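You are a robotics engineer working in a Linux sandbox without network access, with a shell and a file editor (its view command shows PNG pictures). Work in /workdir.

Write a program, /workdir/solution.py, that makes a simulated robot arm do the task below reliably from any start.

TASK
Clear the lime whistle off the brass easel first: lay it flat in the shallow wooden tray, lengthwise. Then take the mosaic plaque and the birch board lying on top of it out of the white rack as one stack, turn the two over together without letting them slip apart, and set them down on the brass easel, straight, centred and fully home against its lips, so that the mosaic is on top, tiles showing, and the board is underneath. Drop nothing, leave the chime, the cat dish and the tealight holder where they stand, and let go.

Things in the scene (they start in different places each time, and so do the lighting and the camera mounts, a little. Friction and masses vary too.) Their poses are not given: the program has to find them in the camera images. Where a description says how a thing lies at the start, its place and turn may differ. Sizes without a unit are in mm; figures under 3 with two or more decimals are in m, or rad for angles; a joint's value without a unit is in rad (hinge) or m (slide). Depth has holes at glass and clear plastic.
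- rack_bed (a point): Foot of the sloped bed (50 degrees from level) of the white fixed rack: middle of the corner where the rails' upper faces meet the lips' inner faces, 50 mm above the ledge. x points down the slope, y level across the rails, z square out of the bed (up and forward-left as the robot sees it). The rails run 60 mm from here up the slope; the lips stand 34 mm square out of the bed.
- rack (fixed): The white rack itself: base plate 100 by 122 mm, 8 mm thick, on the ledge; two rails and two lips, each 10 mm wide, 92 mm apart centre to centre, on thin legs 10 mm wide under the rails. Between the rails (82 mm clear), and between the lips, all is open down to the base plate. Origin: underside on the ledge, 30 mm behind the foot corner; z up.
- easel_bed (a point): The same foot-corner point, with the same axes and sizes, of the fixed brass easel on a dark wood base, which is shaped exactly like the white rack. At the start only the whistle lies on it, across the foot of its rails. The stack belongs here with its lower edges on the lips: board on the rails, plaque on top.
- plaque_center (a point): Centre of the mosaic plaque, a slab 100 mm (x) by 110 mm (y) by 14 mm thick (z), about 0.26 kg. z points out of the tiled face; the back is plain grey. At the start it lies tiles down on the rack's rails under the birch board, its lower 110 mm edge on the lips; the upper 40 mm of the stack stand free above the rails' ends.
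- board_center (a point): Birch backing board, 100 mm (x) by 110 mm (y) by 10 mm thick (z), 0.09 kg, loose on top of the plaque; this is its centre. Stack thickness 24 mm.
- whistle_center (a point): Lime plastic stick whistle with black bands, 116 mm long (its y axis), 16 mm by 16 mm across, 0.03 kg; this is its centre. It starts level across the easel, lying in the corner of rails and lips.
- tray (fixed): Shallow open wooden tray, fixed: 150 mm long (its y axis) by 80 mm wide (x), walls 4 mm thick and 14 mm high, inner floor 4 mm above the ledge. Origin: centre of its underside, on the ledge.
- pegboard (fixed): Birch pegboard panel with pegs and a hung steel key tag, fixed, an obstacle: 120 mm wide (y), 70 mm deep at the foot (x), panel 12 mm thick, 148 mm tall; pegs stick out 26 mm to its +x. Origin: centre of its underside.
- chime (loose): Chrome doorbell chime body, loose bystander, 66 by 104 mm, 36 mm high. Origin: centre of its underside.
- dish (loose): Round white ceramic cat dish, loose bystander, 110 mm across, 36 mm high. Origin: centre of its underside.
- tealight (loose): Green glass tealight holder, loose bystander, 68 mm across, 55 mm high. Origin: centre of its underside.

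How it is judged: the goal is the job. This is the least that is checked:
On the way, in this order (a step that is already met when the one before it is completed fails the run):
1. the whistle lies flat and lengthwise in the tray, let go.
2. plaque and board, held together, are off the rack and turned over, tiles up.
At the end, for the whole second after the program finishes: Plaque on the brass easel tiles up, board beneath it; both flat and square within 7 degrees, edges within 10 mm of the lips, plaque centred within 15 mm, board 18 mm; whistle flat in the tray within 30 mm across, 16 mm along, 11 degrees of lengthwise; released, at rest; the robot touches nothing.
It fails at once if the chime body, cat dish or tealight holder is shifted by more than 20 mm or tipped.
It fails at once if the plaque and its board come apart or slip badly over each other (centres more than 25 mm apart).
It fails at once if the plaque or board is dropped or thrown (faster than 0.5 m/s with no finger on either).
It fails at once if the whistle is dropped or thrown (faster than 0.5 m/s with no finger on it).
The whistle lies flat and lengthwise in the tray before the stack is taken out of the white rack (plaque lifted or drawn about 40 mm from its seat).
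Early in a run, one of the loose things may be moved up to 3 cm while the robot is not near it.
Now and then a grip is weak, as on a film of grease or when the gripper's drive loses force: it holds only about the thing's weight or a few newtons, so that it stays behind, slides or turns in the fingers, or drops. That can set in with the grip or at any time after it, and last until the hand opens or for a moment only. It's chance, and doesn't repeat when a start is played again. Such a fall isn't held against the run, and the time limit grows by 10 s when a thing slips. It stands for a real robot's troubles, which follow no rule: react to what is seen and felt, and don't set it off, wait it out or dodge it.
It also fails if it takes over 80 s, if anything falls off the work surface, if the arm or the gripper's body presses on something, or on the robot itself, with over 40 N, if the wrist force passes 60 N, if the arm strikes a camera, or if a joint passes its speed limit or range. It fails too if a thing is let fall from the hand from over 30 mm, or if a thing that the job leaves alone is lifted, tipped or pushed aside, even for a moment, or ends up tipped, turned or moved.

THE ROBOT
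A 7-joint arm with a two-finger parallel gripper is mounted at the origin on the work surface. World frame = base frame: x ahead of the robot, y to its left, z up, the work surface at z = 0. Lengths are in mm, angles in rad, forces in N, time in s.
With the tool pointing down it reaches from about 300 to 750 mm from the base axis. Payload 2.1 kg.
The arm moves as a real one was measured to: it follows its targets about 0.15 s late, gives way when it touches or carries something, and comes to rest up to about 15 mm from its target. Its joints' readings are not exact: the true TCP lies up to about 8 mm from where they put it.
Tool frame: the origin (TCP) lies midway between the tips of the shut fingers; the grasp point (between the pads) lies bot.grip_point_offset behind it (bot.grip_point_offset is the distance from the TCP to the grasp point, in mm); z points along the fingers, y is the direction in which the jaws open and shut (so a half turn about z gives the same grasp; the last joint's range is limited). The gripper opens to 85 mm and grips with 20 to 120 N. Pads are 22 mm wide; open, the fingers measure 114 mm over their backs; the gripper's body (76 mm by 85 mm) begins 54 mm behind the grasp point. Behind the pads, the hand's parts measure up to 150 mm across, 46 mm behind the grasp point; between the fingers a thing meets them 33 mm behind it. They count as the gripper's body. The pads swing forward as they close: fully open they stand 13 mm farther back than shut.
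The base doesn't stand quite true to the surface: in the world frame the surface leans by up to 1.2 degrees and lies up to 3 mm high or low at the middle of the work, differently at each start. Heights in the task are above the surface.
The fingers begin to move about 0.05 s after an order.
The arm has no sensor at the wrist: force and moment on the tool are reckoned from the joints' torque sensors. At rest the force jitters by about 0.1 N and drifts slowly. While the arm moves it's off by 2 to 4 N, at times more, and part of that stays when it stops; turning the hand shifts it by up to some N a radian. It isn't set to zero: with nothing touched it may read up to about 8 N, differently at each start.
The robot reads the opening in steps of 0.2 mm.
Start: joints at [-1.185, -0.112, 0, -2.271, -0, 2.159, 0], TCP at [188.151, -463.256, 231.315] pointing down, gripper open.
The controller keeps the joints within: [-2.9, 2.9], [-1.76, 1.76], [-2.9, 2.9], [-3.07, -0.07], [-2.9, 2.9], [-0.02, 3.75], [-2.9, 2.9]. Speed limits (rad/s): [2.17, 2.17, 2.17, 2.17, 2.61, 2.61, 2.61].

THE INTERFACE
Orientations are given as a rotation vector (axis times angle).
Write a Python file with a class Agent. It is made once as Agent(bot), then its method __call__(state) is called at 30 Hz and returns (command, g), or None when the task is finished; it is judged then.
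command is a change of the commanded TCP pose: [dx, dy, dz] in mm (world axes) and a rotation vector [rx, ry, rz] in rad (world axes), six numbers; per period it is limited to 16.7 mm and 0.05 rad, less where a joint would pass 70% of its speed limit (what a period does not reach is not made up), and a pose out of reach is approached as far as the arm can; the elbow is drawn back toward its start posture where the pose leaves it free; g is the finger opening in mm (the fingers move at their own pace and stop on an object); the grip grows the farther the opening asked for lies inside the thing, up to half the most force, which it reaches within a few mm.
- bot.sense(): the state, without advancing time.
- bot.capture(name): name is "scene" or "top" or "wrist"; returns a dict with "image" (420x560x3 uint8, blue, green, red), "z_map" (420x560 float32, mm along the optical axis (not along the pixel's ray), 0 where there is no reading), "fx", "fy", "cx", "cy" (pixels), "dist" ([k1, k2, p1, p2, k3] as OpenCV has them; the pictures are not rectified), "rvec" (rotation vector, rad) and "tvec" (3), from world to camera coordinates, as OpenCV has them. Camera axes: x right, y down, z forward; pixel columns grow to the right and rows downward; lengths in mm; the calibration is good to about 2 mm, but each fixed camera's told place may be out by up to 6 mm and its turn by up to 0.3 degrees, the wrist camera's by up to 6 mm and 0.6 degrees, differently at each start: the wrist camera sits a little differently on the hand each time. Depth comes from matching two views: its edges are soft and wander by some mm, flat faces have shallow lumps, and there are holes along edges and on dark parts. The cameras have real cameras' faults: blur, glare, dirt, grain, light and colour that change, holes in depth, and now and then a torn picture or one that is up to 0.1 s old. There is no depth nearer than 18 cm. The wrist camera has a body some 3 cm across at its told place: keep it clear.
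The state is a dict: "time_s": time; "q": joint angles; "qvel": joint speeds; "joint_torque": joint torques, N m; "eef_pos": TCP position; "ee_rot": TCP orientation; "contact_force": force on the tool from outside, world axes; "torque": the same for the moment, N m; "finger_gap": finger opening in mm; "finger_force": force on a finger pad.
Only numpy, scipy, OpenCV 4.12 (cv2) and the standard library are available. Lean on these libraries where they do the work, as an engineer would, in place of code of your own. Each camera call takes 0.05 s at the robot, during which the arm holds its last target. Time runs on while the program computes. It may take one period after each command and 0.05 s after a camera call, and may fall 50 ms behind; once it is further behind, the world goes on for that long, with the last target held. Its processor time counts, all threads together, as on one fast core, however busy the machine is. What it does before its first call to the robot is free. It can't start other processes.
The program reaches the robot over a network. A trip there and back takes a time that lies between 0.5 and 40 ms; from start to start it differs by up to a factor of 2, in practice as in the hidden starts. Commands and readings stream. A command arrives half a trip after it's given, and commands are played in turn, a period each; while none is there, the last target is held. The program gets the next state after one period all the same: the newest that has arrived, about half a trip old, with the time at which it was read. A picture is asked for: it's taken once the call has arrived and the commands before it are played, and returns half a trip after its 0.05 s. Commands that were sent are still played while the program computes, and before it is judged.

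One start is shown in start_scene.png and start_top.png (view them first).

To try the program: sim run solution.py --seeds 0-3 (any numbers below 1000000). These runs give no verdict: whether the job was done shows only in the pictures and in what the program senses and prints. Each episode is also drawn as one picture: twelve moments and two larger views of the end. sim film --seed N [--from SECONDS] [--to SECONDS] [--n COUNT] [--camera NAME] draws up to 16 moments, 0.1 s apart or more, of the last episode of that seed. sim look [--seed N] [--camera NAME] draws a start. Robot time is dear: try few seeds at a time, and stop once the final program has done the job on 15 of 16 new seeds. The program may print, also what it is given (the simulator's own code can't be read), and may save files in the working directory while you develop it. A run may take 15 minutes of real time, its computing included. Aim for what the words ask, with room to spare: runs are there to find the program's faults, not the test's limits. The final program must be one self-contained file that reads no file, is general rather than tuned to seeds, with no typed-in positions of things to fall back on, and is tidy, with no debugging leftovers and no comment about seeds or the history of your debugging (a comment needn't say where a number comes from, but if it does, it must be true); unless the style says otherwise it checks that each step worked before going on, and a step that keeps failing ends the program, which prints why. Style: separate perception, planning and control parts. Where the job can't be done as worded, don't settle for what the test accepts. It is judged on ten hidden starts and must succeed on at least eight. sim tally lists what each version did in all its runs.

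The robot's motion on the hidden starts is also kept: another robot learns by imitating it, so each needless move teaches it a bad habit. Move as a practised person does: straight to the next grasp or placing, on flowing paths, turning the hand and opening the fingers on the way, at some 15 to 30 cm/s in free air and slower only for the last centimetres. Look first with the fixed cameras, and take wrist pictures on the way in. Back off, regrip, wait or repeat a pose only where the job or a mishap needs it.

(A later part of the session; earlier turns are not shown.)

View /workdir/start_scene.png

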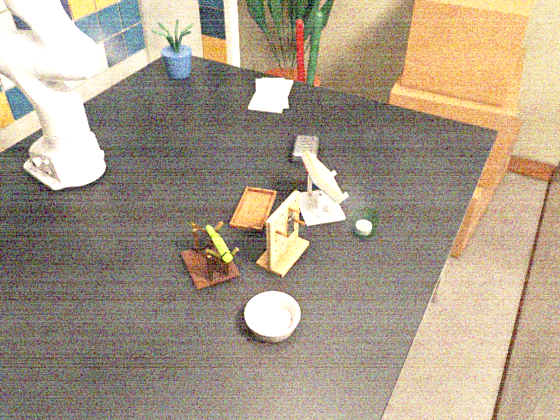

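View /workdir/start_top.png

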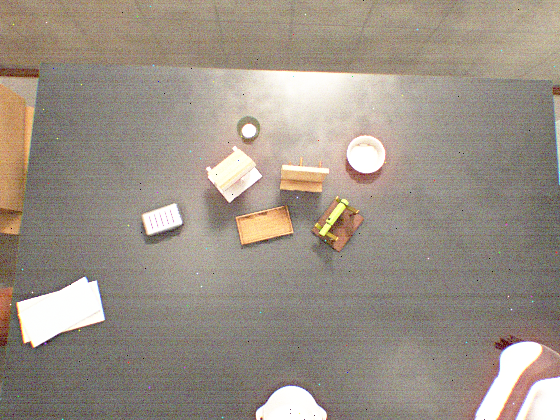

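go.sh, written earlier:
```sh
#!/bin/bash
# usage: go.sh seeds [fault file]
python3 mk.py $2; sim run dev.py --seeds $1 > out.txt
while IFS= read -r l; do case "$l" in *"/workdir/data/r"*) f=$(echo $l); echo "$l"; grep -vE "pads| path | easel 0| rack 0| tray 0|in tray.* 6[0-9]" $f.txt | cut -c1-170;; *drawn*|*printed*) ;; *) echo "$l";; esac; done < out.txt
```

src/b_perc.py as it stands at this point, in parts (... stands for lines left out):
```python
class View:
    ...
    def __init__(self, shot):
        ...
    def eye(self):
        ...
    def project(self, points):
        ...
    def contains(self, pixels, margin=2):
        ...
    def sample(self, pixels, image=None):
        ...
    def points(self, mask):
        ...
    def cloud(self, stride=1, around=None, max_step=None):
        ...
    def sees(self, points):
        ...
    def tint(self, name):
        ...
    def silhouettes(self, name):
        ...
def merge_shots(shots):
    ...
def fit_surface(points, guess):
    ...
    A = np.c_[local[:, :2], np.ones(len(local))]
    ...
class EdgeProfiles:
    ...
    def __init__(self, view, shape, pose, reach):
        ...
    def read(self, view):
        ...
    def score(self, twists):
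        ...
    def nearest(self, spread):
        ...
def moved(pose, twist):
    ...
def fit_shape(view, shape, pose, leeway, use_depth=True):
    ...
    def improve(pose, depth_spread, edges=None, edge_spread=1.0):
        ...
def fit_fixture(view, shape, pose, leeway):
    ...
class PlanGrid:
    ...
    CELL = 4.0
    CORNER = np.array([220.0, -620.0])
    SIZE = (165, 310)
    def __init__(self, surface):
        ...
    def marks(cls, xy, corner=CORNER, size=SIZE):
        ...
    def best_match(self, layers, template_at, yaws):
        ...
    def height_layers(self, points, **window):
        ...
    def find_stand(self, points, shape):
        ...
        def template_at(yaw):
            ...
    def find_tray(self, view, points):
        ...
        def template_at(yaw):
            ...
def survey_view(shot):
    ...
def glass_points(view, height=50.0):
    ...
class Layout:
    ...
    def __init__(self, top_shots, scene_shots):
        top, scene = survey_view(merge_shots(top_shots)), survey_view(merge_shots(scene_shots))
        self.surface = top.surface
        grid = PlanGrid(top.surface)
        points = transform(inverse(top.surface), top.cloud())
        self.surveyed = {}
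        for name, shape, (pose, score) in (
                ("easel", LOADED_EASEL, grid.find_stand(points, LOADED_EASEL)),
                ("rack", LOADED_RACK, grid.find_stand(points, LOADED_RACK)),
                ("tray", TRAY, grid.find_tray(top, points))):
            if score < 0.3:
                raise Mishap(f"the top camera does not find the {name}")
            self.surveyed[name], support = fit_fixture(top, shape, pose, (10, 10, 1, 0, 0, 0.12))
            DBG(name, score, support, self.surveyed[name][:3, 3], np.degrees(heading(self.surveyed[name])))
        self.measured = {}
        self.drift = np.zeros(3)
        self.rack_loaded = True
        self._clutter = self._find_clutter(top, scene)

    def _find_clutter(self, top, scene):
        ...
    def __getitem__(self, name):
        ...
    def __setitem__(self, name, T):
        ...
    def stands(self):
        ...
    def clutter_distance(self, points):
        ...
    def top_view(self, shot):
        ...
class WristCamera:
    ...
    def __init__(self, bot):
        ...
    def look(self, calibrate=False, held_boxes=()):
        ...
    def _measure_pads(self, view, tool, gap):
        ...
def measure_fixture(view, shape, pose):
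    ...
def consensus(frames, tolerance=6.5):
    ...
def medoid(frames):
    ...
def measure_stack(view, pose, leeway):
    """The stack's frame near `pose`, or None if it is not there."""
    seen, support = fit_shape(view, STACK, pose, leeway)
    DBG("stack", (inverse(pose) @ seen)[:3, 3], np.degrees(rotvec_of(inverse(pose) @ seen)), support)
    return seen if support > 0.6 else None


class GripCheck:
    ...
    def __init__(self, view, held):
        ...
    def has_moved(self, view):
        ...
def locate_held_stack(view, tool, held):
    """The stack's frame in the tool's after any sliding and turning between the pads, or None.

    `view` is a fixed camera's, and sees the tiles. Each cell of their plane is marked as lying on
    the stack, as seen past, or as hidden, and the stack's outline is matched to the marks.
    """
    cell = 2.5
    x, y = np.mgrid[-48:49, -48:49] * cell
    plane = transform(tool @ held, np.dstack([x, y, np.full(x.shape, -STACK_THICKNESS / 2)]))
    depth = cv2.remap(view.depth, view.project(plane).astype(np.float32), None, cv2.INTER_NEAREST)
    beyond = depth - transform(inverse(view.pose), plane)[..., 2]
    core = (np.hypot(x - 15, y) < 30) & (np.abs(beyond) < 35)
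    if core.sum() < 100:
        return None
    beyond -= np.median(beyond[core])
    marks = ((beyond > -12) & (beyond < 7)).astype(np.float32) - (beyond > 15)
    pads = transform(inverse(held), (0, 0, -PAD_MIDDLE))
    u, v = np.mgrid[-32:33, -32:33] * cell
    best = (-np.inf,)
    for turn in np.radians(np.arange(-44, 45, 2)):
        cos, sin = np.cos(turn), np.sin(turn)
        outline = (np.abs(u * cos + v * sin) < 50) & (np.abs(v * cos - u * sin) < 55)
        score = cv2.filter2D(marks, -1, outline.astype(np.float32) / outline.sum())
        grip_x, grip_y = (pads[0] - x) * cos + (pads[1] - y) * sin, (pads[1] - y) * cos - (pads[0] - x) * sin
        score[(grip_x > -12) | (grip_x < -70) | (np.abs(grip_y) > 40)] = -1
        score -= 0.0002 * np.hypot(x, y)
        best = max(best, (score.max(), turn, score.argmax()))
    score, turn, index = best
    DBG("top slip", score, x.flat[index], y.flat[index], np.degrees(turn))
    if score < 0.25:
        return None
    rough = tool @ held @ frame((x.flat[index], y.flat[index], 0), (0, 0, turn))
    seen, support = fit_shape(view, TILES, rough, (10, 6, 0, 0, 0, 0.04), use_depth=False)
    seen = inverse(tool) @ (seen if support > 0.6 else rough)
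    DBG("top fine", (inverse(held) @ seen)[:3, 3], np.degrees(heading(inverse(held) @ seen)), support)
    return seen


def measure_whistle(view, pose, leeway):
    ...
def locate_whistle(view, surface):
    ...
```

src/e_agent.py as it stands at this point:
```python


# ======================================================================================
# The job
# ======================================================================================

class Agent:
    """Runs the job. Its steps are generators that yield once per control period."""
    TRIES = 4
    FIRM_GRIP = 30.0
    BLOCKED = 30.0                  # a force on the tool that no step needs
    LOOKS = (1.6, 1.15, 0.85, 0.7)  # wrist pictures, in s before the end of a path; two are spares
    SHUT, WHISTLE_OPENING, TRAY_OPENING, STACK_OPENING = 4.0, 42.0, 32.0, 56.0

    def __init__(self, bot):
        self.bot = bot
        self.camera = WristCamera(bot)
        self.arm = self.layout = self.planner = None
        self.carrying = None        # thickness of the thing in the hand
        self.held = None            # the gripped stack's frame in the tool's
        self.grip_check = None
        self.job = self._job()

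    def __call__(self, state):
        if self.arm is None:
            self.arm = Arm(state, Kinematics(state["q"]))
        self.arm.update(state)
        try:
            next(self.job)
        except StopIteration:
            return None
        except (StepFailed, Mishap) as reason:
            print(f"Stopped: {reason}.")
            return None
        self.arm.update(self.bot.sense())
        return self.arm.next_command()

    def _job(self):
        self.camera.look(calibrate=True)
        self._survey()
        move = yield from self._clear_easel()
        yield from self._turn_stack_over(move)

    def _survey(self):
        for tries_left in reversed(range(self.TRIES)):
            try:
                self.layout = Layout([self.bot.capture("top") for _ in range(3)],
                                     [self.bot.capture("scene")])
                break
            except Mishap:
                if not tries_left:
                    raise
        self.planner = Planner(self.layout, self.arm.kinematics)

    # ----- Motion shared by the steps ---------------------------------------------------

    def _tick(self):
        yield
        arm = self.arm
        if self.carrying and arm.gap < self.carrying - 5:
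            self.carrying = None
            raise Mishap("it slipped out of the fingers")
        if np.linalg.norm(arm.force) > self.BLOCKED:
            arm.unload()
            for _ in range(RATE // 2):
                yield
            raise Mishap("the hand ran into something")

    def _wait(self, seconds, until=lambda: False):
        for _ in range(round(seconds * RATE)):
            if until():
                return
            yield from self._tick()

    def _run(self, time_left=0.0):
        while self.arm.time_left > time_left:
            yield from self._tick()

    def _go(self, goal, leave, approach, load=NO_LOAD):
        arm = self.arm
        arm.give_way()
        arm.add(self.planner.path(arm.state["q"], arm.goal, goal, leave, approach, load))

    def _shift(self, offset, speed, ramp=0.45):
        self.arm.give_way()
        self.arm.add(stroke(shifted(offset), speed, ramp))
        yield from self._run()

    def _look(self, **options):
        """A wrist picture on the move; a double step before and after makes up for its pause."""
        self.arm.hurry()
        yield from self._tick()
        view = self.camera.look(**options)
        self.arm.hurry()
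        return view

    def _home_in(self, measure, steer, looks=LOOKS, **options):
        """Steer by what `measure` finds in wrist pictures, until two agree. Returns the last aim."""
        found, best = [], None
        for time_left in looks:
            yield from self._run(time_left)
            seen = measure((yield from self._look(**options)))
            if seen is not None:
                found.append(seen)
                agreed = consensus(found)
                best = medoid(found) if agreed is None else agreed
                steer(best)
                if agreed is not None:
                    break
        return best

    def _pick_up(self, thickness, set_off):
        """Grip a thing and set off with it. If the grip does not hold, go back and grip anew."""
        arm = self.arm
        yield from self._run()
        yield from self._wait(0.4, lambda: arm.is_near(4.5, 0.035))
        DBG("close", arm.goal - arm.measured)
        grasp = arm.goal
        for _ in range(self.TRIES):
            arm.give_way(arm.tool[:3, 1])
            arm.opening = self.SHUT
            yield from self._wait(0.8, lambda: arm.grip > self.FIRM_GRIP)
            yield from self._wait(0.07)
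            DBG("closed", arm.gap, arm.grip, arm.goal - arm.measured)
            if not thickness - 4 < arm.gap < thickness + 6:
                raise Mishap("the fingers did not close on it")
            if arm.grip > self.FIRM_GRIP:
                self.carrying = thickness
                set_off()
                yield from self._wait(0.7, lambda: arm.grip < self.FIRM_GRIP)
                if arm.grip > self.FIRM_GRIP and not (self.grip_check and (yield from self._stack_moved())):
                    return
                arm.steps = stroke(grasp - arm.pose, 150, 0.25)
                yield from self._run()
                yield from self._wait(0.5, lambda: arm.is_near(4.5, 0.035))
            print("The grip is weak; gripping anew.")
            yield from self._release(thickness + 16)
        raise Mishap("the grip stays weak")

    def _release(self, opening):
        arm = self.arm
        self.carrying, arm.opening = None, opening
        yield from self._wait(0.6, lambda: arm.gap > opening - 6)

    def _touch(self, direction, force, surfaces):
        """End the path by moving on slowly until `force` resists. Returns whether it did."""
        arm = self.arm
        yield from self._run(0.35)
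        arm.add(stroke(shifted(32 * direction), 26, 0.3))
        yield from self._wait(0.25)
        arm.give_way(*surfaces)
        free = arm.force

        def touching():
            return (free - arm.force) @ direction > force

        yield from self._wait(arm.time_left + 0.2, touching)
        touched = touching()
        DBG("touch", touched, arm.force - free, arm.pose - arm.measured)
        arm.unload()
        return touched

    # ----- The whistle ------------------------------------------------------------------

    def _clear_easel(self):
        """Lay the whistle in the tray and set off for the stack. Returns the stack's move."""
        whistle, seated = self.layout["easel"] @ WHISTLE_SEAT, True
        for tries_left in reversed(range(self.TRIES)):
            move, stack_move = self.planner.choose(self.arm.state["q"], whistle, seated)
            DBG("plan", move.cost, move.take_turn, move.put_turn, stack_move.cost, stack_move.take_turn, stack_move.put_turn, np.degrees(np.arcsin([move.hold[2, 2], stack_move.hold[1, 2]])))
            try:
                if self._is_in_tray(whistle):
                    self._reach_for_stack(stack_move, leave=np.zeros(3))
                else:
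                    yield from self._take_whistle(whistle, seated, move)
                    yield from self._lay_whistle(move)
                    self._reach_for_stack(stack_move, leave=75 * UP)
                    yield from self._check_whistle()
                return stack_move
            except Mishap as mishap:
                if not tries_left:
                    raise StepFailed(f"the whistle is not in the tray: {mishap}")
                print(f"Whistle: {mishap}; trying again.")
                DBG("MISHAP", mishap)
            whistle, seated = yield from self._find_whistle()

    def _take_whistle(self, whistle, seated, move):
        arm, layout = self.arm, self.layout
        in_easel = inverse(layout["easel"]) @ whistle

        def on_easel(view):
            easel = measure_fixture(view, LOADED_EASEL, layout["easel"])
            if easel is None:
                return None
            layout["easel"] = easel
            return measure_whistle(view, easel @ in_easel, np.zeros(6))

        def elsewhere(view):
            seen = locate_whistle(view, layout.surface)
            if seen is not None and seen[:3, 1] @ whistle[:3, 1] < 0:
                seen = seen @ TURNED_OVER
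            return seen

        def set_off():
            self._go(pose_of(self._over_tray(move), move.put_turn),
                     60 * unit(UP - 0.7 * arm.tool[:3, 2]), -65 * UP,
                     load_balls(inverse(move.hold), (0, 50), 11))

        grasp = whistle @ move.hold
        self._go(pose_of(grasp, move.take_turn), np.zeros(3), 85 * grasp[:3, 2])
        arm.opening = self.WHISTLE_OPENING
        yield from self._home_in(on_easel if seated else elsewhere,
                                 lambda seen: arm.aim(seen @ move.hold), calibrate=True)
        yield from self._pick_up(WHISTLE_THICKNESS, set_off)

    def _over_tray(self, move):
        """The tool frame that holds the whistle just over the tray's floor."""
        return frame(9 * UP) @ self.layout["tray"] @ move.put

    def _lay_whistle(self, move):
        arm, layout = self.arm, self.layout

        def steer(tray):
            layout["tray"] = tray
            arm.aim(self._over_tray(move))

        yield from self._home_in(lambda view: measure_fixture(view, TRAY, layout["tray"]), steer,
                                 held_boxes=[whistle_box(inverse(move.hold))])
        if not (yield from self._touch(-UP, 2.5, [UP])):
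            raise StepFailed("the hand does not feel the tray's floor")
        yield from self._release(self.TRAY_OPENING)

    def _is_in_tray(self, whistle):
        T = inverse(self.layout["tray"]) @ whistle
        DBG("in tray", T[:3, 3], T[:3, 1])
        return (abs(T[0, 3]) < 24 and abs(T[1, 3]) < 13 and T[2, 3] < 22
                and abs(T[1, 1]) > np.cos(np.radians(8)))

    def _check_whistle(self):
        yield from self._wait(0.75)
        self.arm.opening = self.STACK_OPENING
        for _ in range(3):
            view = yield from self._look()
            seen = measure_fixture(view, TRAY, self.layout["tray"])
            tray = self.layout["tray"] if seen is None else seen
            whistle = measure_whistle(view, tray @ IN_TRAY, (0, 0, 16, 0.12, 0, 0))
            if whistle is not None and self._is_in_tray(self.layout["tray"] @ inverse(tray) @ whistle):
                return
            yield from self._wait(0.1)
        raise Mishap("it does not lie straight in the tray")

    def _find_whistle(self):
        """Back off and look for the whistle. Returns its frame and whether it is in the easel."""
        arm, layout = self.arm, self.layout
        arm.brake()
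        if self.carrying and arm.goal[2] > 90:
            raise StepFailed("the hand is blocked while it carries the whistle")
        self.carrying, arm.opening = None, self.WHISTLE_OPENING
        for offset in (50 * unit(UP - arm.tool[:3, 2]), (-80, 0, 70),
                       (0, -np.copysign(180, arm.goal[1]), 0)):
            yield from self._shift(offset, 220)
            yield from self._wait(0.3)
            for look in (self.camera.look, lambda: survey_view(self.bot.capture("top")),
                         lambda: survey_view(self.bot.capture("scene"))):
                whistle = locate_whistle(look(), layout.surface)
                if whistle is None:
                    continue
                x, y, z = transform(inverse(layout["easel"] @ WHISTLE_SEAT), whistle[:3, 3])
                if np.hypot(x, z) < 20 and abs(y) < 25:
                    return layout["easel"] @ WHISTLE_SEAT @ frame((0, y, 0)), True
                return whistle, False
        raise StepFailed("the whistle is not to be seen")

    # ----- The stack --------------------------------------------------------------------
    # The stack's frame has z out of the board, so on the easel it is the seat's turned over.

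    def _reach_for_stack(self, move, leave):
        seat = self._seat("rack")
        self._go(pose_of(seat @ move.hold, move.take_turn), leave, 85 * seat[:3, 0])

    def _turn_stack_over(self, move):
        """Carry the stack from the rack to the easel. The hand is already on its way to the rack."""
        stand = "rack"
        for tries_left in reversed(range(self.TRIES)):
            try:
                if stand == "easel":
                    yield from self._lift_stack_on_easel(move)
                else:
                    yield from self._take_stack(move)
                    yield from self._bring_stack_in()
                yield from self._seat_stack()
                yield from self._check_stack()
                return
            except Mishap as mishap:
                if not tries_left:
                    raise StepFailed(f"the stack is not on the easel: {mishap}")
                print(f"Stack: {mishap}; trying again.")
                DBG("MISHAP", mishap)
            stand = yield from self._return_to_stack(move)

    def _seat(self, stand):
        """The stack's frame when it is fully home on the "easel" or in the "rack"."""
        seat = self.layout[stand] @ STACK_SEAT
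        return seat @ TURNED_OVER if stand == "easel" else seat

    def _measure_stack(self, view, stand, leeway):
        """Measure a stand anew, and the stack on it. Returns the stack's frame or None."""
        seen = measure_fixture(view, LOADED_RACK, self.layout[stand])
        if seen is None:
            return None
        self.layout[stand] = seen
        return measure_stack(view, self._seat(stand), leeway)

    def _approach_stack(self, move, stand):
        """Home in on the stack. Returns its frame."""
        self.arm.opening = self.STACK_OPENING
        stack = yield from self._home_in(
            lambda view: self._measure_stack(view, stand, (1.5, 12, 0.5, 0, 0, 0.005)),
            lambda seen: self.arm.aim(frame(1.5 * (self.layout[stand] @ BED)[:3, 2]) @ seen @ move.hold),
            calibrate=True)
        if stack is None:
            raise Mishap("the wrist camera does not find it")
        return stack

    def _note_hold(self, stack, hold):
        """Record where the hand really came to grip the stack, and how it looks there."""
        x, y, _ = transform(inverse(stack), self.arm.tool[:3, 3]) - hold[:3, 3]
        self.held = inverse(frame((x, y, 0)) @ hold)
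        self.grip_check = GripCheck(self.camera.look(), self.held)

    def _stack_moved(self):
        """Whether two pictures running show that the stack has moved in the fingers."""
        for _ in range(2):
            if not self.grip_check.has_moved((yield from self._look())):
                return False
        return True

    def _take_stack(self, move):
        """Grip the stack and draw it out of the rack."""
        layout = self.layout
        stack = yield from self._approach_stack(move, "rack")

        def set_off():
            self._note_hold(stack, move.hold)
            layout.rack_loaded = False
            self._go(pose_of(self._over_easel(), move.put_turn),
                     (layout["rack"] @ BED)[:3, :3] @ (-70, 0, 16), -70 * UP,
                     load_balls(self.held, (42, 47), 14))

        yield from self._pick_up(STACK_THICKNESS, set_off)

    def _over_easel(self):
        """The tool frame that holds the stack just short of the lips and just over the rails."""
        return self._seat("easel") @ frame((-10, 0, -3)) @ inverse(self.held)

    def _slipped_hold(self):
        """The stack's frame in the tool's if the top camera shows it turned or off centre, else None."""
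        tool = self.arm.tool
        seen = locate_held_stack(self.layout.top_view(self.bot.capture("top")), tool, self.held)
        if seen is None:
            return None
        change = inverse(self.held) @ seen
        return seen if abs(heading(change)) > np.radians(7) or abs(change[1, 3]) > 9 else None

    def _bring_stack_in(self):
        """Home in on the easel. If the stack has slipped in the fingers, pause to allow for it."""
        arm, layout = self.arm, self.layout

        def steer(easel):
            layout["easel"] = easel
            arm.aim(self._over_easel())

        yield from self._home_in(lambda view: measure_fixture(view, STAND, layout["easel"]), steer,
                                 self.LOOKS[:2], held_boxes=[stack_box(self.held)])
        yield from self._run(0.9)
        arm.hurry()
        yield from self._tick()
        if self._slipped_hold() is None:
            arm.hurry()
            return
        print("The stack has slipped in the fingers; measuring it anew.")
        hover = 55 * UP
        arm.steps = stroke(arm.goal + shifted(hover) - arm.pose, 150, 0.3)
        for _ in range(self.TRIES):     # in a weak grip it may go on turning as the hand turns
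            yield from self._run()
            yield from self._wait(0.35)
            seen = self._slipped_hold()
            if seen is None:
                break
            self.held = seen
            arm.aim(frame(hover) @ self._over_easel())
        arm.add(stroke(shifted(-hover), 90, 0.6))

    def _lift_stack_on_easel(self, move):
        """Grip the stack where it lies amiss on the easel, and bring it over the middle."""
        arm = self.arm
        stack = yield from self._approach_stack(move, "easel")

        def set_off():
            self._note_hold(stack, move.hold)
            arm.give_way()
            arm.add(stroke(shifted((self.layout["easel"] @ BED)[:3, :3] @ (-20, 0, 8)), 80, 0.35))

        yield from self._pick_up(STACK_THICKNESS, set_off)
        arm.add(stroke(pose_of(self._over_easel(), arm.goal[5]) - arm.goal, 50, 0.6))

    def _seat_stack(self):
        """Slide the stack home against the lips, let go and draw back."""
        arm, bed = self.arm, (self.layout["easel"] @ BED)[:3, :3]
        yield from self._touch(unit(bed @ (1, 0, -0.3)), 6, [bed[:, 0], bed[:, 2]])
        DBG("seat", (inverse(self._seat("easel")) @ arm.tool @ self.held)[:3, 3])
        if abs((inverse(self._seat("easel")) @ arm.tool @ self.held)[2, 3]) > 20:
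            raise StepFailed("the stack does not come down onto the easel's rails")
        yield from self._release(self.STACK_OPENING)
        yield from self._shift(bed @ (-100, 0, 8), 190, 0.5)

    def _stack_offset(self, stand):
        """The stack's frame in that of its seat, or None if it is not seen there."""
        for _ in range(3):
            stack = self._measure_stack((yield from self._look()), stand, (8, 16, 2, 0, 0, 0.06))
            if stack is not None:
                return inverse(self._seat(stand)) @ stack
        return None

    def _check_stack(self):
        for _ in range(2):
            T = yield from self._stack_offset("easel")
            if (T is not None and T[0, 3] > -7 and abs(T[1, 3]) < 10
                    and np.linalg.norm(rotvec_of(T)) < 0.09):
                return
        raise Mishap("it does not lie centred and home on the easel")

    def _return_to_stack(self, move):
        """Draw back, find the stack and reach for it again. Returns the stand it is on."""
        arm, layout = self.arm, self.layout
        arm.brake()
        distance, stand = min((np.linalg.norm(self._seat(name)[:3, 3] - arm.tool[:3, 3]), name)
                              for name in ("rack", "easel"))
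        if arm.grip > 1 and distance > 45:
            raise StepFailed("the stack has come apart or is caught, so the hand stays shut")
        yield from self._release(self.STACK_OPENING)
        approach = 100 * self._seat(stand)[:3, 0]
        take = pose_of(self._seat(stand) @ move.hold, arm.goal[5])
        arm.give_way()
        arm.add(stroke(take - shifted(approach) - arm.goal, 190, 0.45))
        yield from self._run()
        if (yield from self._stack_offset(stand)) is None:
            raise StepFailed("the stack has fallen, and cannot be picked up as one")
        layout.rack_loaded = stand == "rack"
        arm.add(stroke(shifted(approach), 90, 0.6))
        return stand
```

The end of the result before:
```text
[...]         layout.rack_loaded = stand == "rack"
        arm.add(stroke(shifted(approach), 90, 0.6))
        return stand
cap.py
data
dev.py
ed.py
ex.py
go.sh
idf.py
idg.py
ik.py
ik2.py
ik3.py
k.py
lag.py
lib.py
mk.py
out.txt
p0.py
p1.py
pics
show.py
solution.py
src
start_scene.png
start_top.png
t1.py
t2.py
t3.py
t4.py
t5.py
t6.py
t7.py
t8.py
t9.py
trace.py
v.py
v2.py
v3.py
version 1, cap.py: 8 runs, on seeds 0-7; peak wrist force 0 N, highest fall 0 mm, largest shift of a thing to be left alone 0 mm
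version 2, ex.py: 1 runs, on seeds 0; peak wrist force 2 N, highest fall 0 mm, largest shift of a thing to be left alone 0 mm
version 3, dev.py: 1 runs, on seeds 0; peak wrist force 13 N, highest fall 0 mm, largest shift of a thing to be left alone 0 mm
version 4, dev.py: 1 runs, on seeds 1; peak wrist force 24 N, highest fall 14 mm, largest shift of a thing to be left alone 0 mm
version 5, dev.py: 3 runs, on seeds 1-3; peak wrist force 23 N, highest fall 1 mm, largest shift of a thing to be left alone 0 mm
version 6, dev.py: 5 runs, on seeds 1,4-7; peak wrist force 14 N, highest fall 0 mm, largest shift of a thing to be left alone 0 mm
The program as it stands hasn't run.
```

```bash
cd /workdir && sed -n 145,300p src/b_perc.py; awk 'length>105' solution.py | wc -l; awk '{print length}' solution.py | sort -n | tail -3; python3 -m pyflakes solution.py; ls pics; ls -t *.png /workdir/*/*.png | head; cat ed.py
```

```text
        self.read(view)

    def read(self, view):
        across = np.arange(-self.reach - 1, self.reach + 2)[:, None]
        line = self.pixels[:, None] + across * self.normal[:, None]
        colour = sum(view.sample(line + t * self.tangent[:, None]) for t in (-1.5, 0, 1.5)) / 3
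        drop = colour[:, :-2] - colour[:, 2:]
        self.contrast = np.linalg.norm(drop, axis=2) if drop.ndim == 3 else np.maximum(drop, 0)
        self.strength = self.contrast / (self.contrast + 20)

    def score(self, twists):
        """Mean edge strength under the shape after each of the small motions `twists`."""
        index = np.rint(twists @ self.jacobian.T).astype(int) + self.reach
        index = np.clip(index, 0, 2 * self.reach)
        return self.strength[np.arange(self.count), index] @ self.weight / self.weight.sum()

    def nearest(self, spread):
        """Offset in pixels to the likeliest image edge for each point, and its weight."""
        c = self.contrast
        peak = (c[:, 1:-1] >= c[:, :-2]) & (c[:, 1:-1] >= c[:, 2:])
        merit = peak * self.strength[:, 1:-1] ** 2 / (1 + (self.offsets[1:-1] / spread) ** 2)
        row, best = np.arange(self.count), merit.argmax(1) + 1
        left, mid, right = c[row, best - 1], c[row, best], c[row, best + 1]
        offset = self.offsets[best] + np.clip((right - left) / (2 * (2 * mid - left - right) + 1e-3),
                                              -0.5, 0.5)
        return offset, self.weight * merit.max(1)


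def moved(pose, twist):
    return pose @ frame(twist[:3], twist[3:])


def fit_shape(view, shape, pose, leeway, use_depth=True):
    """Fit `shape` to a view, starting at `pose`.

    `leeway` says how far the pose may be out along and about its own axes. The pose is first
    drawn to the depth points, then the best match of its edges is searched on a grid and refined.
    Returns the pose and the share of its edges that the picture bears out.
    """
    leeway = np.asarray(leeway, float)
    stiffness = np.diag(1 / np.maximum(leeway, 1e-4) ** 2)
    distance = np.linalg.norm(view.eye - pose[:3, 3])
    pixel = distance / view.K[0, 0]
    start, cloud = pose, np.zeros((0, 3))
    if use_depth:
        cloud = view.cloud(2 if pixel < 2 else 1, transform(pose, shape.edges[::10, 0]),
                           max_step=6 + 4 * pixel)
        cloud = cloud[transform(inverse(view.surface), cloud)[:, 2] > 3 + pixel]
        cloud = cloud[::len(cloud) // 700 + 1]

    def improve(pose, depth_spread, edges=None, edge_spread=1.0):
        offset = inverse(start) @ pose
        H, g = stiffness.copy(), -stiffness @ np.r_[offset[:3, 3], rotvec_of(offset)]
        if len(cloud):
            local = transform(inverse(pose), cloud)
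            gap, normal = shape.distance(local)
            J = np.c_[normal, np.cross(local, normal)]
            w = 0.05 / pixel / (1 + (gap / depth_spread) ** 2) ** 2
            H, g = H + J.T @ (J * w[:, None]), g + J.T @ (w * gap)
        if edges is not None and edges.count:
            gap, w = edges.nearest(edge_spread)
            J = edges.jacobian
            H, g = H + J.T @ (J * w[:, None]), g + J.T @ (w * gap)
        return moved(pose, np.linalg.solve(H, g))

    if len(cloud):
        for spread in (20, 15, 10, 6, 4):
            pose = improve(pose, spread)
    reach = np.where(leeway > [3, 3, 3, 0.03, 0.03, 0.03], leeway, 0) * (0.5 if len(cloud) else 1)
    edges = EdgeProfiles(view, shape, pose, int(1.5 * reach[:3].max() / pixel) + 6)
    if edges.count < 10:
        return pose, 0.0
    twists = np.array(list(itertools.product(
        *[np.linspace(-r, r, 2 * int(np.clip(r / pixel / 1.5, 4, 10)) + 1 if i < 3 else 5) if r else [0]
          for i, r in enumerate(reach)])))
    pose = moved(pose, twists[edges.score(twists).argmax()])
    for spread in (3, 2, 1.5, 1):
        edges = EdgeProfiles(view, shape, pose, 5)
        if edges.count < 10:
            return pose, 0.0
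        pose = improve(pose, 3, edges, spread)
    if (np.abs((inverse(start) @ pose)[:3, 3]) > 2 * leeway[:3] + 2).any():
        return start, 0.0
    gap, w = edges.nearest(1.0)
    found = (np.abs(gap) < 1.5) & (w > 0.04 * edges.weight)
    return pose, float(found @ edges.weight / edges.weight.sum())


def fit_fixture(view, shape, pose, leeway):
    if shape is TRAY:       # too shallow for depth
        return fit_shape(view.silhouettes("wood"), shape, pose, np.multiply(leeway, (1, 1, 0, 0, 0, 1)),
                         use_depth=False)
    return fit_shape(view, shape, pose, leeway)


class PlanGrid:
    """Square cells over the part of the work surface that the arm reaches."""
    CELL = 4.0
    CORNER = np.array([220.0, -620.0])
    SIZE = (165, 310)

    def __init__(self, surface):
        self.surface = surface

    @classmethod
    def marks(cls, xy, corner=CORNER, size=SIZE):
        cells = np.rint((xy - corner) / cls.CELL).astype(int)
        cells = cells[((cells >= 0) & (cells < size)).all(1)]
        grid = np.zeros(size, np.float32)
        grid[cells[:, 0], cells[:, 1]] = 1
        return grid

    def best_match(self, layers, template_at, yaws):
        """Frame and score of the best match of the templates for each yaw to the layers."""
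        best = (-np.inf,)
        for yaw in yaws:
            templates = template_at(yaw)
            score = sum(cv2.filter2D(layer, -1, template, borderType=cv2.BORDER_CONSTANT)
                        for layer, template in zip(layers, templates))
            best = max(best, (score.max(), yaw, np.unravel_index(score.argmax(), score.shape)))
        score, yaw, cell = best
        return self.surface @ frame((*(self.CORNER + self.CELL * np.array(cell)), 0),
                                    (0, 0, yaw)), score

    def height_layers(self, points, **window):
        return [cv2.dilate(self.marks(points[(points[:, 2] > low) & (points[:, 2] <= low + 30), :2],
                                      **window), np.ones((2, 2), np.uint8))
                for low in (42, 72, 102, 132)]

    def find_stand(self, points, shape):
        """Match the heights of a loaded rack or easel, whose bed faces forward and left."""
        above = shape.faces[(shape.faces[:, 1, 2] > 0.3) & (shape.faces[:, 0, 2] > 42), 0]
        above = above[~shape.hides(above, np.array([0, 0, 2000.0]))]
        radius = 21
        disc = np.hypot(*np.mgrid[-radius:radius + 1, -radius:radius + 1]) <= radius

        def template_at(yaw):
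            layers = self.height_layers(transform(frame(rotvec=(0, 0, yaw)), above),
                                        corner=-radius * self.CELL, size=disc.shape)
            return [(1.6 * layer - 0.6 * disc).astype(np.float32) / np.sum(layers)
                    for layer in layers]

        return self.best_match(self.height_layers(points), template_at,
                               np.radians(np.arange(-10, 101, 10)))

    def find_tray(self, view, points):
        """Match a low wood-brown rectangle."""
        xy = np.moveaxis(np.indices(self.SIZE), 0, 2) * self.CELL + self.CORNER
        rim = transform(self.surface, np.dstack([xy, np.full(self.SIZE, 10.0)]))
        wood = np.clip(view.sample(view.project(rim), view.tint("wood")) / 0.3, 0, 1)
        wood -= 2 * cv2.dilate(self.marks(points[points[:, 2] > 30, :2]), np.ones((3, 3), np.uint8))
        x, y = np.mgrid[-25:26, -25:26] * self.CELL

        def template_at(yaw):
            beyond = np.maximum(np.abs(x * np.cos(yaw) + y * np.sin(yaw)) - 40,
                                np.abs(y * np.cos(yaw) - x * np.sin(yaw)) - 75)
2
105
108
109
a.png
b.png
depth.png
film_10_0.png
film_11_1.png
film_14_1.png
film_14_2.png
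film_14_3.png
film_15_1.png
film_19_4.png
film_19_5.png
film_19_6.png
film_19_7.png
film_9_0.png
look_1.png
look_2.png
part_0_1.png
scene.png
top.png
w.png
/workdir/pics/film_19_7.png
/workdir/pics/film_19_6.png
/workdir/pics/film_19_5.png
/workdir/pics/film_19_4.png
/workdir/pics/film_15_1.png
/workdir/pics/a.png
/workdir/pics/b.png
/workdir/pics/film_14_3.png
/workdir/pics/film_14_2.png
/workdir/pics/film_14_1.png
def sub(f,*pairs):
    s=open(f).read()
    for a,b in pairs:
        if isinstance(a,tuple):
            i=s.index(a[0]);j=s.index(a[1],i) if a[1] else len(s);s=s[:i]+b+s[j:]
        else:
            assert a in s,a;s=s.replace(a,b)
    open(f,'w').write(s)
```

View /workdir/pics/film_19_7.png

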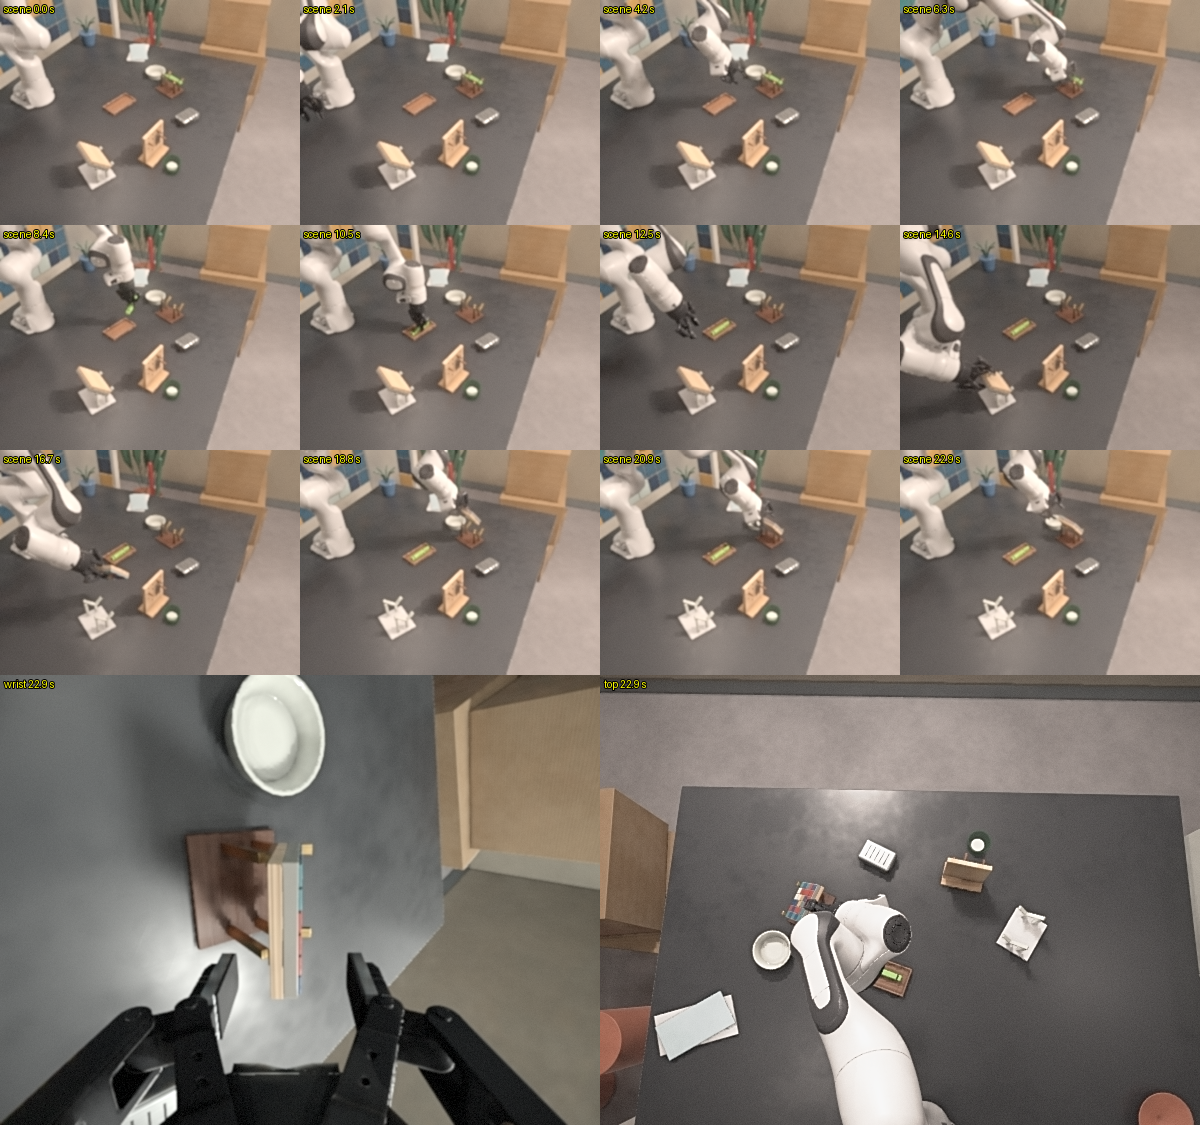

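```bash
cd /workdir && cat > e1.py <<'E'
from ed import sub
sub('src/b_perc.py',
('''            self.surveyed[name], support = fit_fixture(top, shape, pose, (10, 10, 1, 0, 0, 0.12))
            DBG(name, score, support,''','''            self.surveyed[name], _ = fit_fixture(top, shape, pose, (10, 10, 1, 0, 0, 0.12))
            DBG(name, score, _,'''),
('''    return seen if support > 0.6 else None


class GripCheck''','''    return seen if support > 0.53 else None


class GripCheck'''),
('''        grip_x, grip_y = (pads[0] - x) * cos + (pads[1] - y) * sin, (pads[1] - y) * cos - (pads[0] - x) * sin
''','''        grip_x = (pads[0] - x) * cos + (pads[1] - y) * sin
        grip_y = (pads[1] - y) * cos - (pads[0] - x) * sin
'''))
sub('src/e_agent.py',
('''                if arm.grip > self.FIRM_GRIP and not (self.grip_check and (yield from self._stack_moved())):''',
'''                if arm.grip > self.FIRM_GRIP and not (yield from self._stack_moved()):'''),
('''        """Whether two pictures running show that the stack has moved in the fingers."""
''','''        """Whether a stack is held, and two pictures running show that it has moved in the fingers."""
        if self.grip_check is None:
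            return False
'''))
E
python3 e1.py
cat > f1.py <<'E'

_F=dict(t=None,done=False,g=None,t2=None,done2=False)
def FAULT(a,st,r):
    """whistle let go 1.3 s into the carry; stack grip weak for 0.6 s in mid carry"""
    t=st['time_s'];c,g=r
    if a.carrying==16 and _F['t'] is None:_F['t']=t
    if _F['t'] and not _F['done'] and t>_F['t']+1.3:
        if t<_F['t']+1.6: return c,30.
        _F['done']=True;DBG('FAULT whistle')
    if a.carrying==24 and _F['t2'] is None:_F['t2']=t
    if _F['t2'] and not _F['done2'] and t>_F['t2']+1.2:
        if _F['g'] is None:_F['g']=st['finger_gap']-0.6
        _F['g']+=float(np.clip((st['finger_force']-3.5)*0.004,-0.03,0.04))
        DBG('weak',_F['g'],st['finger_gap'],st['finger_force'])
        if t<_F['t2']+2.4: return c,_F['g']
        _F['done2']=True
    return r
E
./go.sh 4 f1.py
```

```text
seed 4: ran (25.56 s, 1.23 s of it while the program computed)
  peaks (forces smoothed over 0.04 s; joint_speed as a share of its limit): {'wrist_N': 42.78, 'joint_speed': 0.38}
    The grip is weak; gripping anew.
    Whistle: it slipped out of the fingers; trying again.
    The grip is weak; gripping anew.
    Stack: it slipped out of the fingers; trying again.
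    Stopped: the stack has fallen, and cannot be picked up as one.
    /workdir/data/r1799216590_466_57
0.00 plan 1.02 -0.67 1.65 0.0 -0.23 -3.81 [-0.  0.]
2.72 fixture [ 472.05 -132.36    4.25] 54.07 moved [ 4.01 -5.04  3.07] 0.82
2.72 whistle [ 0. -0. -0.] [ 0. -0. -0.] 122 [-63.  58.]
3.18 fixture [ 475.34 -133.84    5.33] 54.05 moved [ 3.3  -1.48  1.07] 0.8
3.18 whistle [-0. -0. -0.] [ 0. -0. -0.] 121 [-62.  58.]
4.34 close [ 0.37  3.29  0.23 -0.   -0.    0.  ]
4.67 closed 14.31 61.34 [-3.78  2.83 -2.13  0.    0.01  0.  ]
5.54 closed 14.31 61.32 [-2.71  1.9  -1.99  0.    0.01  0.  ]
6.28 FAULT whistle
6.51 MISHAP it slipped out of the fingers
7.44 blob [ 494.61 -111.34   69.08] [ 70.2  107.13  55.4 ] 0.34
7.44 blob [ 493.09 -107.19   63.21] [101.49 112.53  20.28] 0.43
7.44 plan 0.78 -0.62 1.65 0.0 -0.23 -3.76 [0. 0.]
7.81 fixture [ 476.74 -133.92    6.08] 54.01 moved [ 1.39 -0.08  0.76] 0.8
7.81 whistle [0. 0. 0.] [ 0.  0. -0.] 121 [-64.  56.]
8.28 fixture [ 476.42 -133.88    5.55] 53.97 moved [-0.31  0.04 -0.53] 0.79
8.28 whistle [-0.  0. -0.] [-0. -0.  0.] 122 [-65.  56.]
9.38 close [-0.24  1.61 -0.47 -0.    0.    0.  ]
9.71 closed 14.31 61.4 [-3.33  2.55 -1.81  0.    0.01  0.  ]
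10.57 closed 14.31 61.43 [-2.86  2.57 -1.62  0.    0.01  0.  ]
12.88 fixture [465.57  56.85   6.24] 5.96 moved [0.84 4.28 1.46] 0.83
13.34 fixture [466.42  57.44   6.93] 6.34 moved [0.86 0.59 0.69] 0.98
14.97 touch True [ 0.56 -1.31  3.98] [ -3.99  -0.47 -10.1   -0.     0.01  -0.  ]
15.91 fixture [466.13  57.88   6.58] 6.48 moved [-0.3   0.44 -0.34] 1.0
15.91 whistle [0.   0.   4.67] [ 0.8 -0.  -0. ] 116 [-61.  54.]
15.91 in tray [ 4.62 -3.5  12.  ] [ 0.01  1.   -0.  ]
17.24 fixture [604.16 327.83   4.36] 79.45 moved [-1.69  0.67  0.45] 0.73
17.24 stack [-0.47  1.79 -0.35] [-0.    0.    0.09] 0.66
17.71 fixture [607.5  326.46   4.1 ] 79.15 moved [ 3.34 -1.38 -0.26] 0.75
17.71 stack [-0.41  2.38 -0.29] [-0.   -0.   -0.02] 0.61
18.90 close [-2.59  3.65 -0.09  0.    0.   -0.01]
19.27 closed 23.37 59.63 [-5.65  2.76 -1.88  0.    0.01 -0.01]
20.12 kept 0.9
20.49 weak 22.81 23.37 59.09
20.52 weak 22.85 23.37 59.08
20.56 weak 22.89 23.37 59.05
20.59 weak 22.93 23.37 59.02
20.62 weak 22.97 23.37 59.0
20.66 weak 23.01 23.37 58.99
20.69 weak 23.05 23.37 58.98
20.73 weak 23.09 23.37 58.97
20.76 weak 23.13 23.37 58.96
20.79 weak 23.17 23.37 58.95
20.82 weak 23.21 23.37 58.95
20.86 weak 23.25 23.37 57.92
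20.89 weak 23.29 23.37 55.35
20.93 weak 23.33 23.37 52.71
20.96 weak 23.37 23.37 50.05
20.99 weak 23.41 23.53 47.44
21.02 weak 23.45 23.53 44.7
21.06 weak 23.49 23.53 42.04
21.09 weak 23.53 23.53 39.38
21.12 weak 23.57 23.53 36.67
21.16 weak 23.61 23.69 34.0
21.19 weak 23.65 23.69 31.37
21.23 weak 23.69 23.69 28.64
21.26 weak 23.73 23.69 25.97
21.29 weak 23.77 23.69 23.27
21.32 weak 23.81 23.85 20.6
21.36 weak 23.85 23.85 17.9
21.39 weak 23.89 23.85 15.26
21.43 weak 23.93 23.85 12.55
21.46 weak 23.95 23.85 9.83
21.49 weak 23.97 23.85 7.14
21.52 weak 23.97 24.01 4.69
21.56 weak 23.97 24.01 2.94
21.59 weak 23.97 24.01 1.92
21.62 weak 23.96 24.01 1.52
21.66 weak 23.95 24.01 1.27
21.69 weak 23.94 24.01 0.88
21.82 MISHAP it slipped out of the fingers
23.93 fixture [ 476.81 -132.58    5.21] 54.7 moved [ 0.39  1.3  -0.34] 0.74
23.93 stack [-0.  0.  0.] [-0.  0.  0.] 0.0
24.02 fixture [ 476.41 -133.09    5.06] 54.52 moved [-0.4  -0.51 -0.15] 0.74
24.02 stack [-0.  0. -0.] [0. 0. 0.] 0.0
24.12 fixture [ 476.4  -133.1     5.05] 54.6 moved [-0.01 -0.01 -0.01] 0.75
24.12 stack [-0. -0.  0.] [-0. -0.  0.] 0.0
1 run
```

```bash
cd /workdir && cat > tr2.py <<'E'
import sys,pickle,glob,numpy as np
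np.set_printoptions(precision=1,suppress=True,linewidth=200)
f=sys.argv[3] if len(sys.argv)>3 else sorted(glob.glob('data/r*.pkl'))[-1]
d=pickle.load(open(f,'rb'))
for st,p,o,g in d['log']:
    if float(sys.argv[1])<=st['time_s']<=float(sys.argv[2]): print('%.2f'%st['time_s'],np.array(st['eef_pos']),np.array(st['contact_force']),'gap %.1f F %.1f g %.0f'%(st['finger_gap'],st['finger_force'],g))
E
python3 tr2.py 4.5 5.0; python3 tr2.py 9.55 10.0; echo; python3 tr2.py 21.5 23 | awk 'NR%2'; sim film --seed 4 --from 21.2 --to 23.6 --n 12 --camera scene
```

```text
4.51 [ 497.7 -108.4   60.7] [-1.9 -1.9 -1.7] gap 28.8 F 0.0 g 4
4.54 [ 497.8 -108.5   60.7] [-2.2 -1.7 -1.8] gap 23.7 F 0.0 g 4
4.58 [ 498.6 -108.    61.6] [-4.5  2.3 11.7] gap 18.8 F 6.3 g 4
4.61 [ 500.2 -107.3   63.1] [-3.3 -5.   0.8] gap 14.3 F 58.1 g 4
4.64 [ 500.8 -107.7   63.5] [-1.5 -1.4 -1.3] gap 14.3 F 61.3 g 4
4.67 [ 500.8 -107.8   63.4] [-2.6 -1.2 -2.2] gap 14.3 F 61.3 g 4
4.71 [ 500.6 -107.7   63.1] [-2.6 -1.9 -1.4] gap 14.3 F 61.5 g 4
4.74 [ 500.6 -107.8   63. ] [-2.6 -1.6  0.1] gap 14.3 F 61.6 g 4
4.78 [ 500.6 -107.8   63. ] [-2.8 -2.   0.3] gap 14.3 F 61.7 g 4
4.81 [ 500.6 -107.8   63. ] [-2.5 -2.1 -0.2] gap 14.3 F 61.7 g 4
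4.84 [ 500.6 -107.7   63. ] [-2.  -2.1  0.2] gap 14.3 F 61.7 g 4
4.88 [ 500.4 -107.5   62.8] [-1.  -1.8 -0.4] gap 15.4 F 20.2 g 4
4.91 [ 500.  -106.9   62.5] [-0.2 -1.7 -0.9] gap 15.7 F 9.3 g 4
4.94 [ 499.4 -106.    62. ] [-0.6 -1.  -0.4] gap 15.7 F 7.8 g 4
4.97 [ 498.5 -104.7   61.4] [-0.7 -0.9 -1. ] gap 15.7 F 7.3 g 4
9.57 [ 499.9 -108.3   61.4] [-2.4 -1.5 -0.9] gap 23.7 F 0.0 g 4
9.61 [ 499.9 -108.3   61.4] [-4.2 -3.9 10.8] gap 18.8 F 7.2 g 4
9.64 [ 501.3 -107.6   62.8] [-0.9 -3.6 -0.4] gap 14.3 F 58.5 g 4
9.68 [ 502.  -108.1   63.5] [-0.5 -0.8 -0.9] gap 14.3 F 61.4 g 4
9.71 [ 502.  -108.3   63.5] [-2.1 -1.2 -2.4] gap 14.3 F 61.4 g 4
9.74 [ 501.9 -108.3   63.3] [-1.3 -1.5 -2.3] gap 14.3 F 61.4 g 4
9.78 [ 501.9 -108.3   63.1] [-1.2 -1.2 -2.4] gap 14.3 F 61.4 g 4
9.81 [ 501.8 -108.2   62.8] [-1.1 -2.  -1.8] gap 14.3 F 61.5 g 4
9.84 [ 501.7 -108.2   62.7] [-2.2 -1.6  0.2] gap 14.3 F 61.8 g 4
9.88 [ 501.7 -108.2   62.7] [-1.3 -2.  -0.6] gap 14.3 F 61.7 g 4
9.91 [ 501.6 -108.1   62.7] [-0.4 -1.4 -1.6] gap 15.4 F 26.6 g 4
9.94 [ 501.3 -107.8   62.4] [ 0.4 -0.7  0. ] gap 15.7 F 8.4 g 4
9.97 [ 500.9 -107.4   62.2] [ 1.2 -0.3 -0. ] gap 15.9 F 2.9 g 4

21.52 [542.8 127.9 208.7] [-3.5  1.6 -4.4] gap 24.0 F 4.7 g 4
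21.59 [540.2 118.6 209.5] [-3.   2.3 -3.2] gap 24.0 F 1.9 g 4
21.66 [537.8 109.5 210.8] [-2.2  2.2 -2.9] gap 24.0 F 1.3 g 4
21.73 [535.6 100.1 212.4] [-2.5  1.  -1.7] gap 24.0 F 0.4 g 4
21.79 [533.5  90.5 214.5] [-2.3  1.8 -1. ] gap 20.4 F 0.0 g 4
21.86 [531.1  80.7 216.4] [-3.1  2.5 -1.1] gap 10.7 F 0.0 g 56
21.93 [527.5  70.2 216.9] [-2.9  1.5 -0.9] gap 9.2 F 0.0 g 56
21.99 [523.1  59.5 216.2] [-2.1  2.2 -0.7] gap 18.9 F 0.0 g 56
22.06 [518.9  50.9 215.1] [-2.7  1.  -1. ] gap 28.9 F 0.0 g 56
22.12 [516.1  45.8 214.4] [-3.   0.3 -0.6] gap 39.0 F 0.0 g 56
22.19 [514.7  44.5 213.9] [-2.8  1.2 -0.2] gap 48.8 F 0.0 g 56
22.26 [514.2  44.9 213.6] [-1.6  2.5 -0.4] gap 55.8 F 0.0 g 56
22.32 [514.   45.  213.5] [-2.1  2.5 -0.5] gap 56.0 F 0.0 g 56
22.39 [514.   45.  213.5] [-2.   2.4 -0.2] gap 56.0 F 0.0 g 56
22.46 [514.   45.  213.5] [-2.2  2.7 -0.4] gap 56.0 F 0.0 g 56
22.52 [513.9  44.2 213.3] [-2.2  3.1 -0.1] gap 56.0 F 0.0 g 56
22.59 [513.4  40.9 212.6] [-2.   3.5 -0.1] gap 56.0 F 0.0 g 56
22.66 [512.3  33.6 210.9] [-2.4  4.2 -0.4] gap 56.0 F 0.0 g 56
22.73 [510.5  21.9 208.5] [-1.8  3.5 -0.6] gap 56.0 F 0.0 g 56
22.79 [507.6   8.  206. ] [-2.   3.3 -0.9] gap 56.0 F 0.0 g 56
22.86 [503.5  -6.  203.9] [-2.8  1.2 -1.1] gap 56.0 F 0.0 g 56
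22.93 [498.9 -19.  202.7] [-2.1  1.7 -1.1] gap 56.0 F 0.0 g 56
22.99 [494.1 -30.5 202. ] [-2.1  3.  -0.6] gap 56.0 F 0.0 g 56
picture: /workdir/pics/part_1_4.png
```

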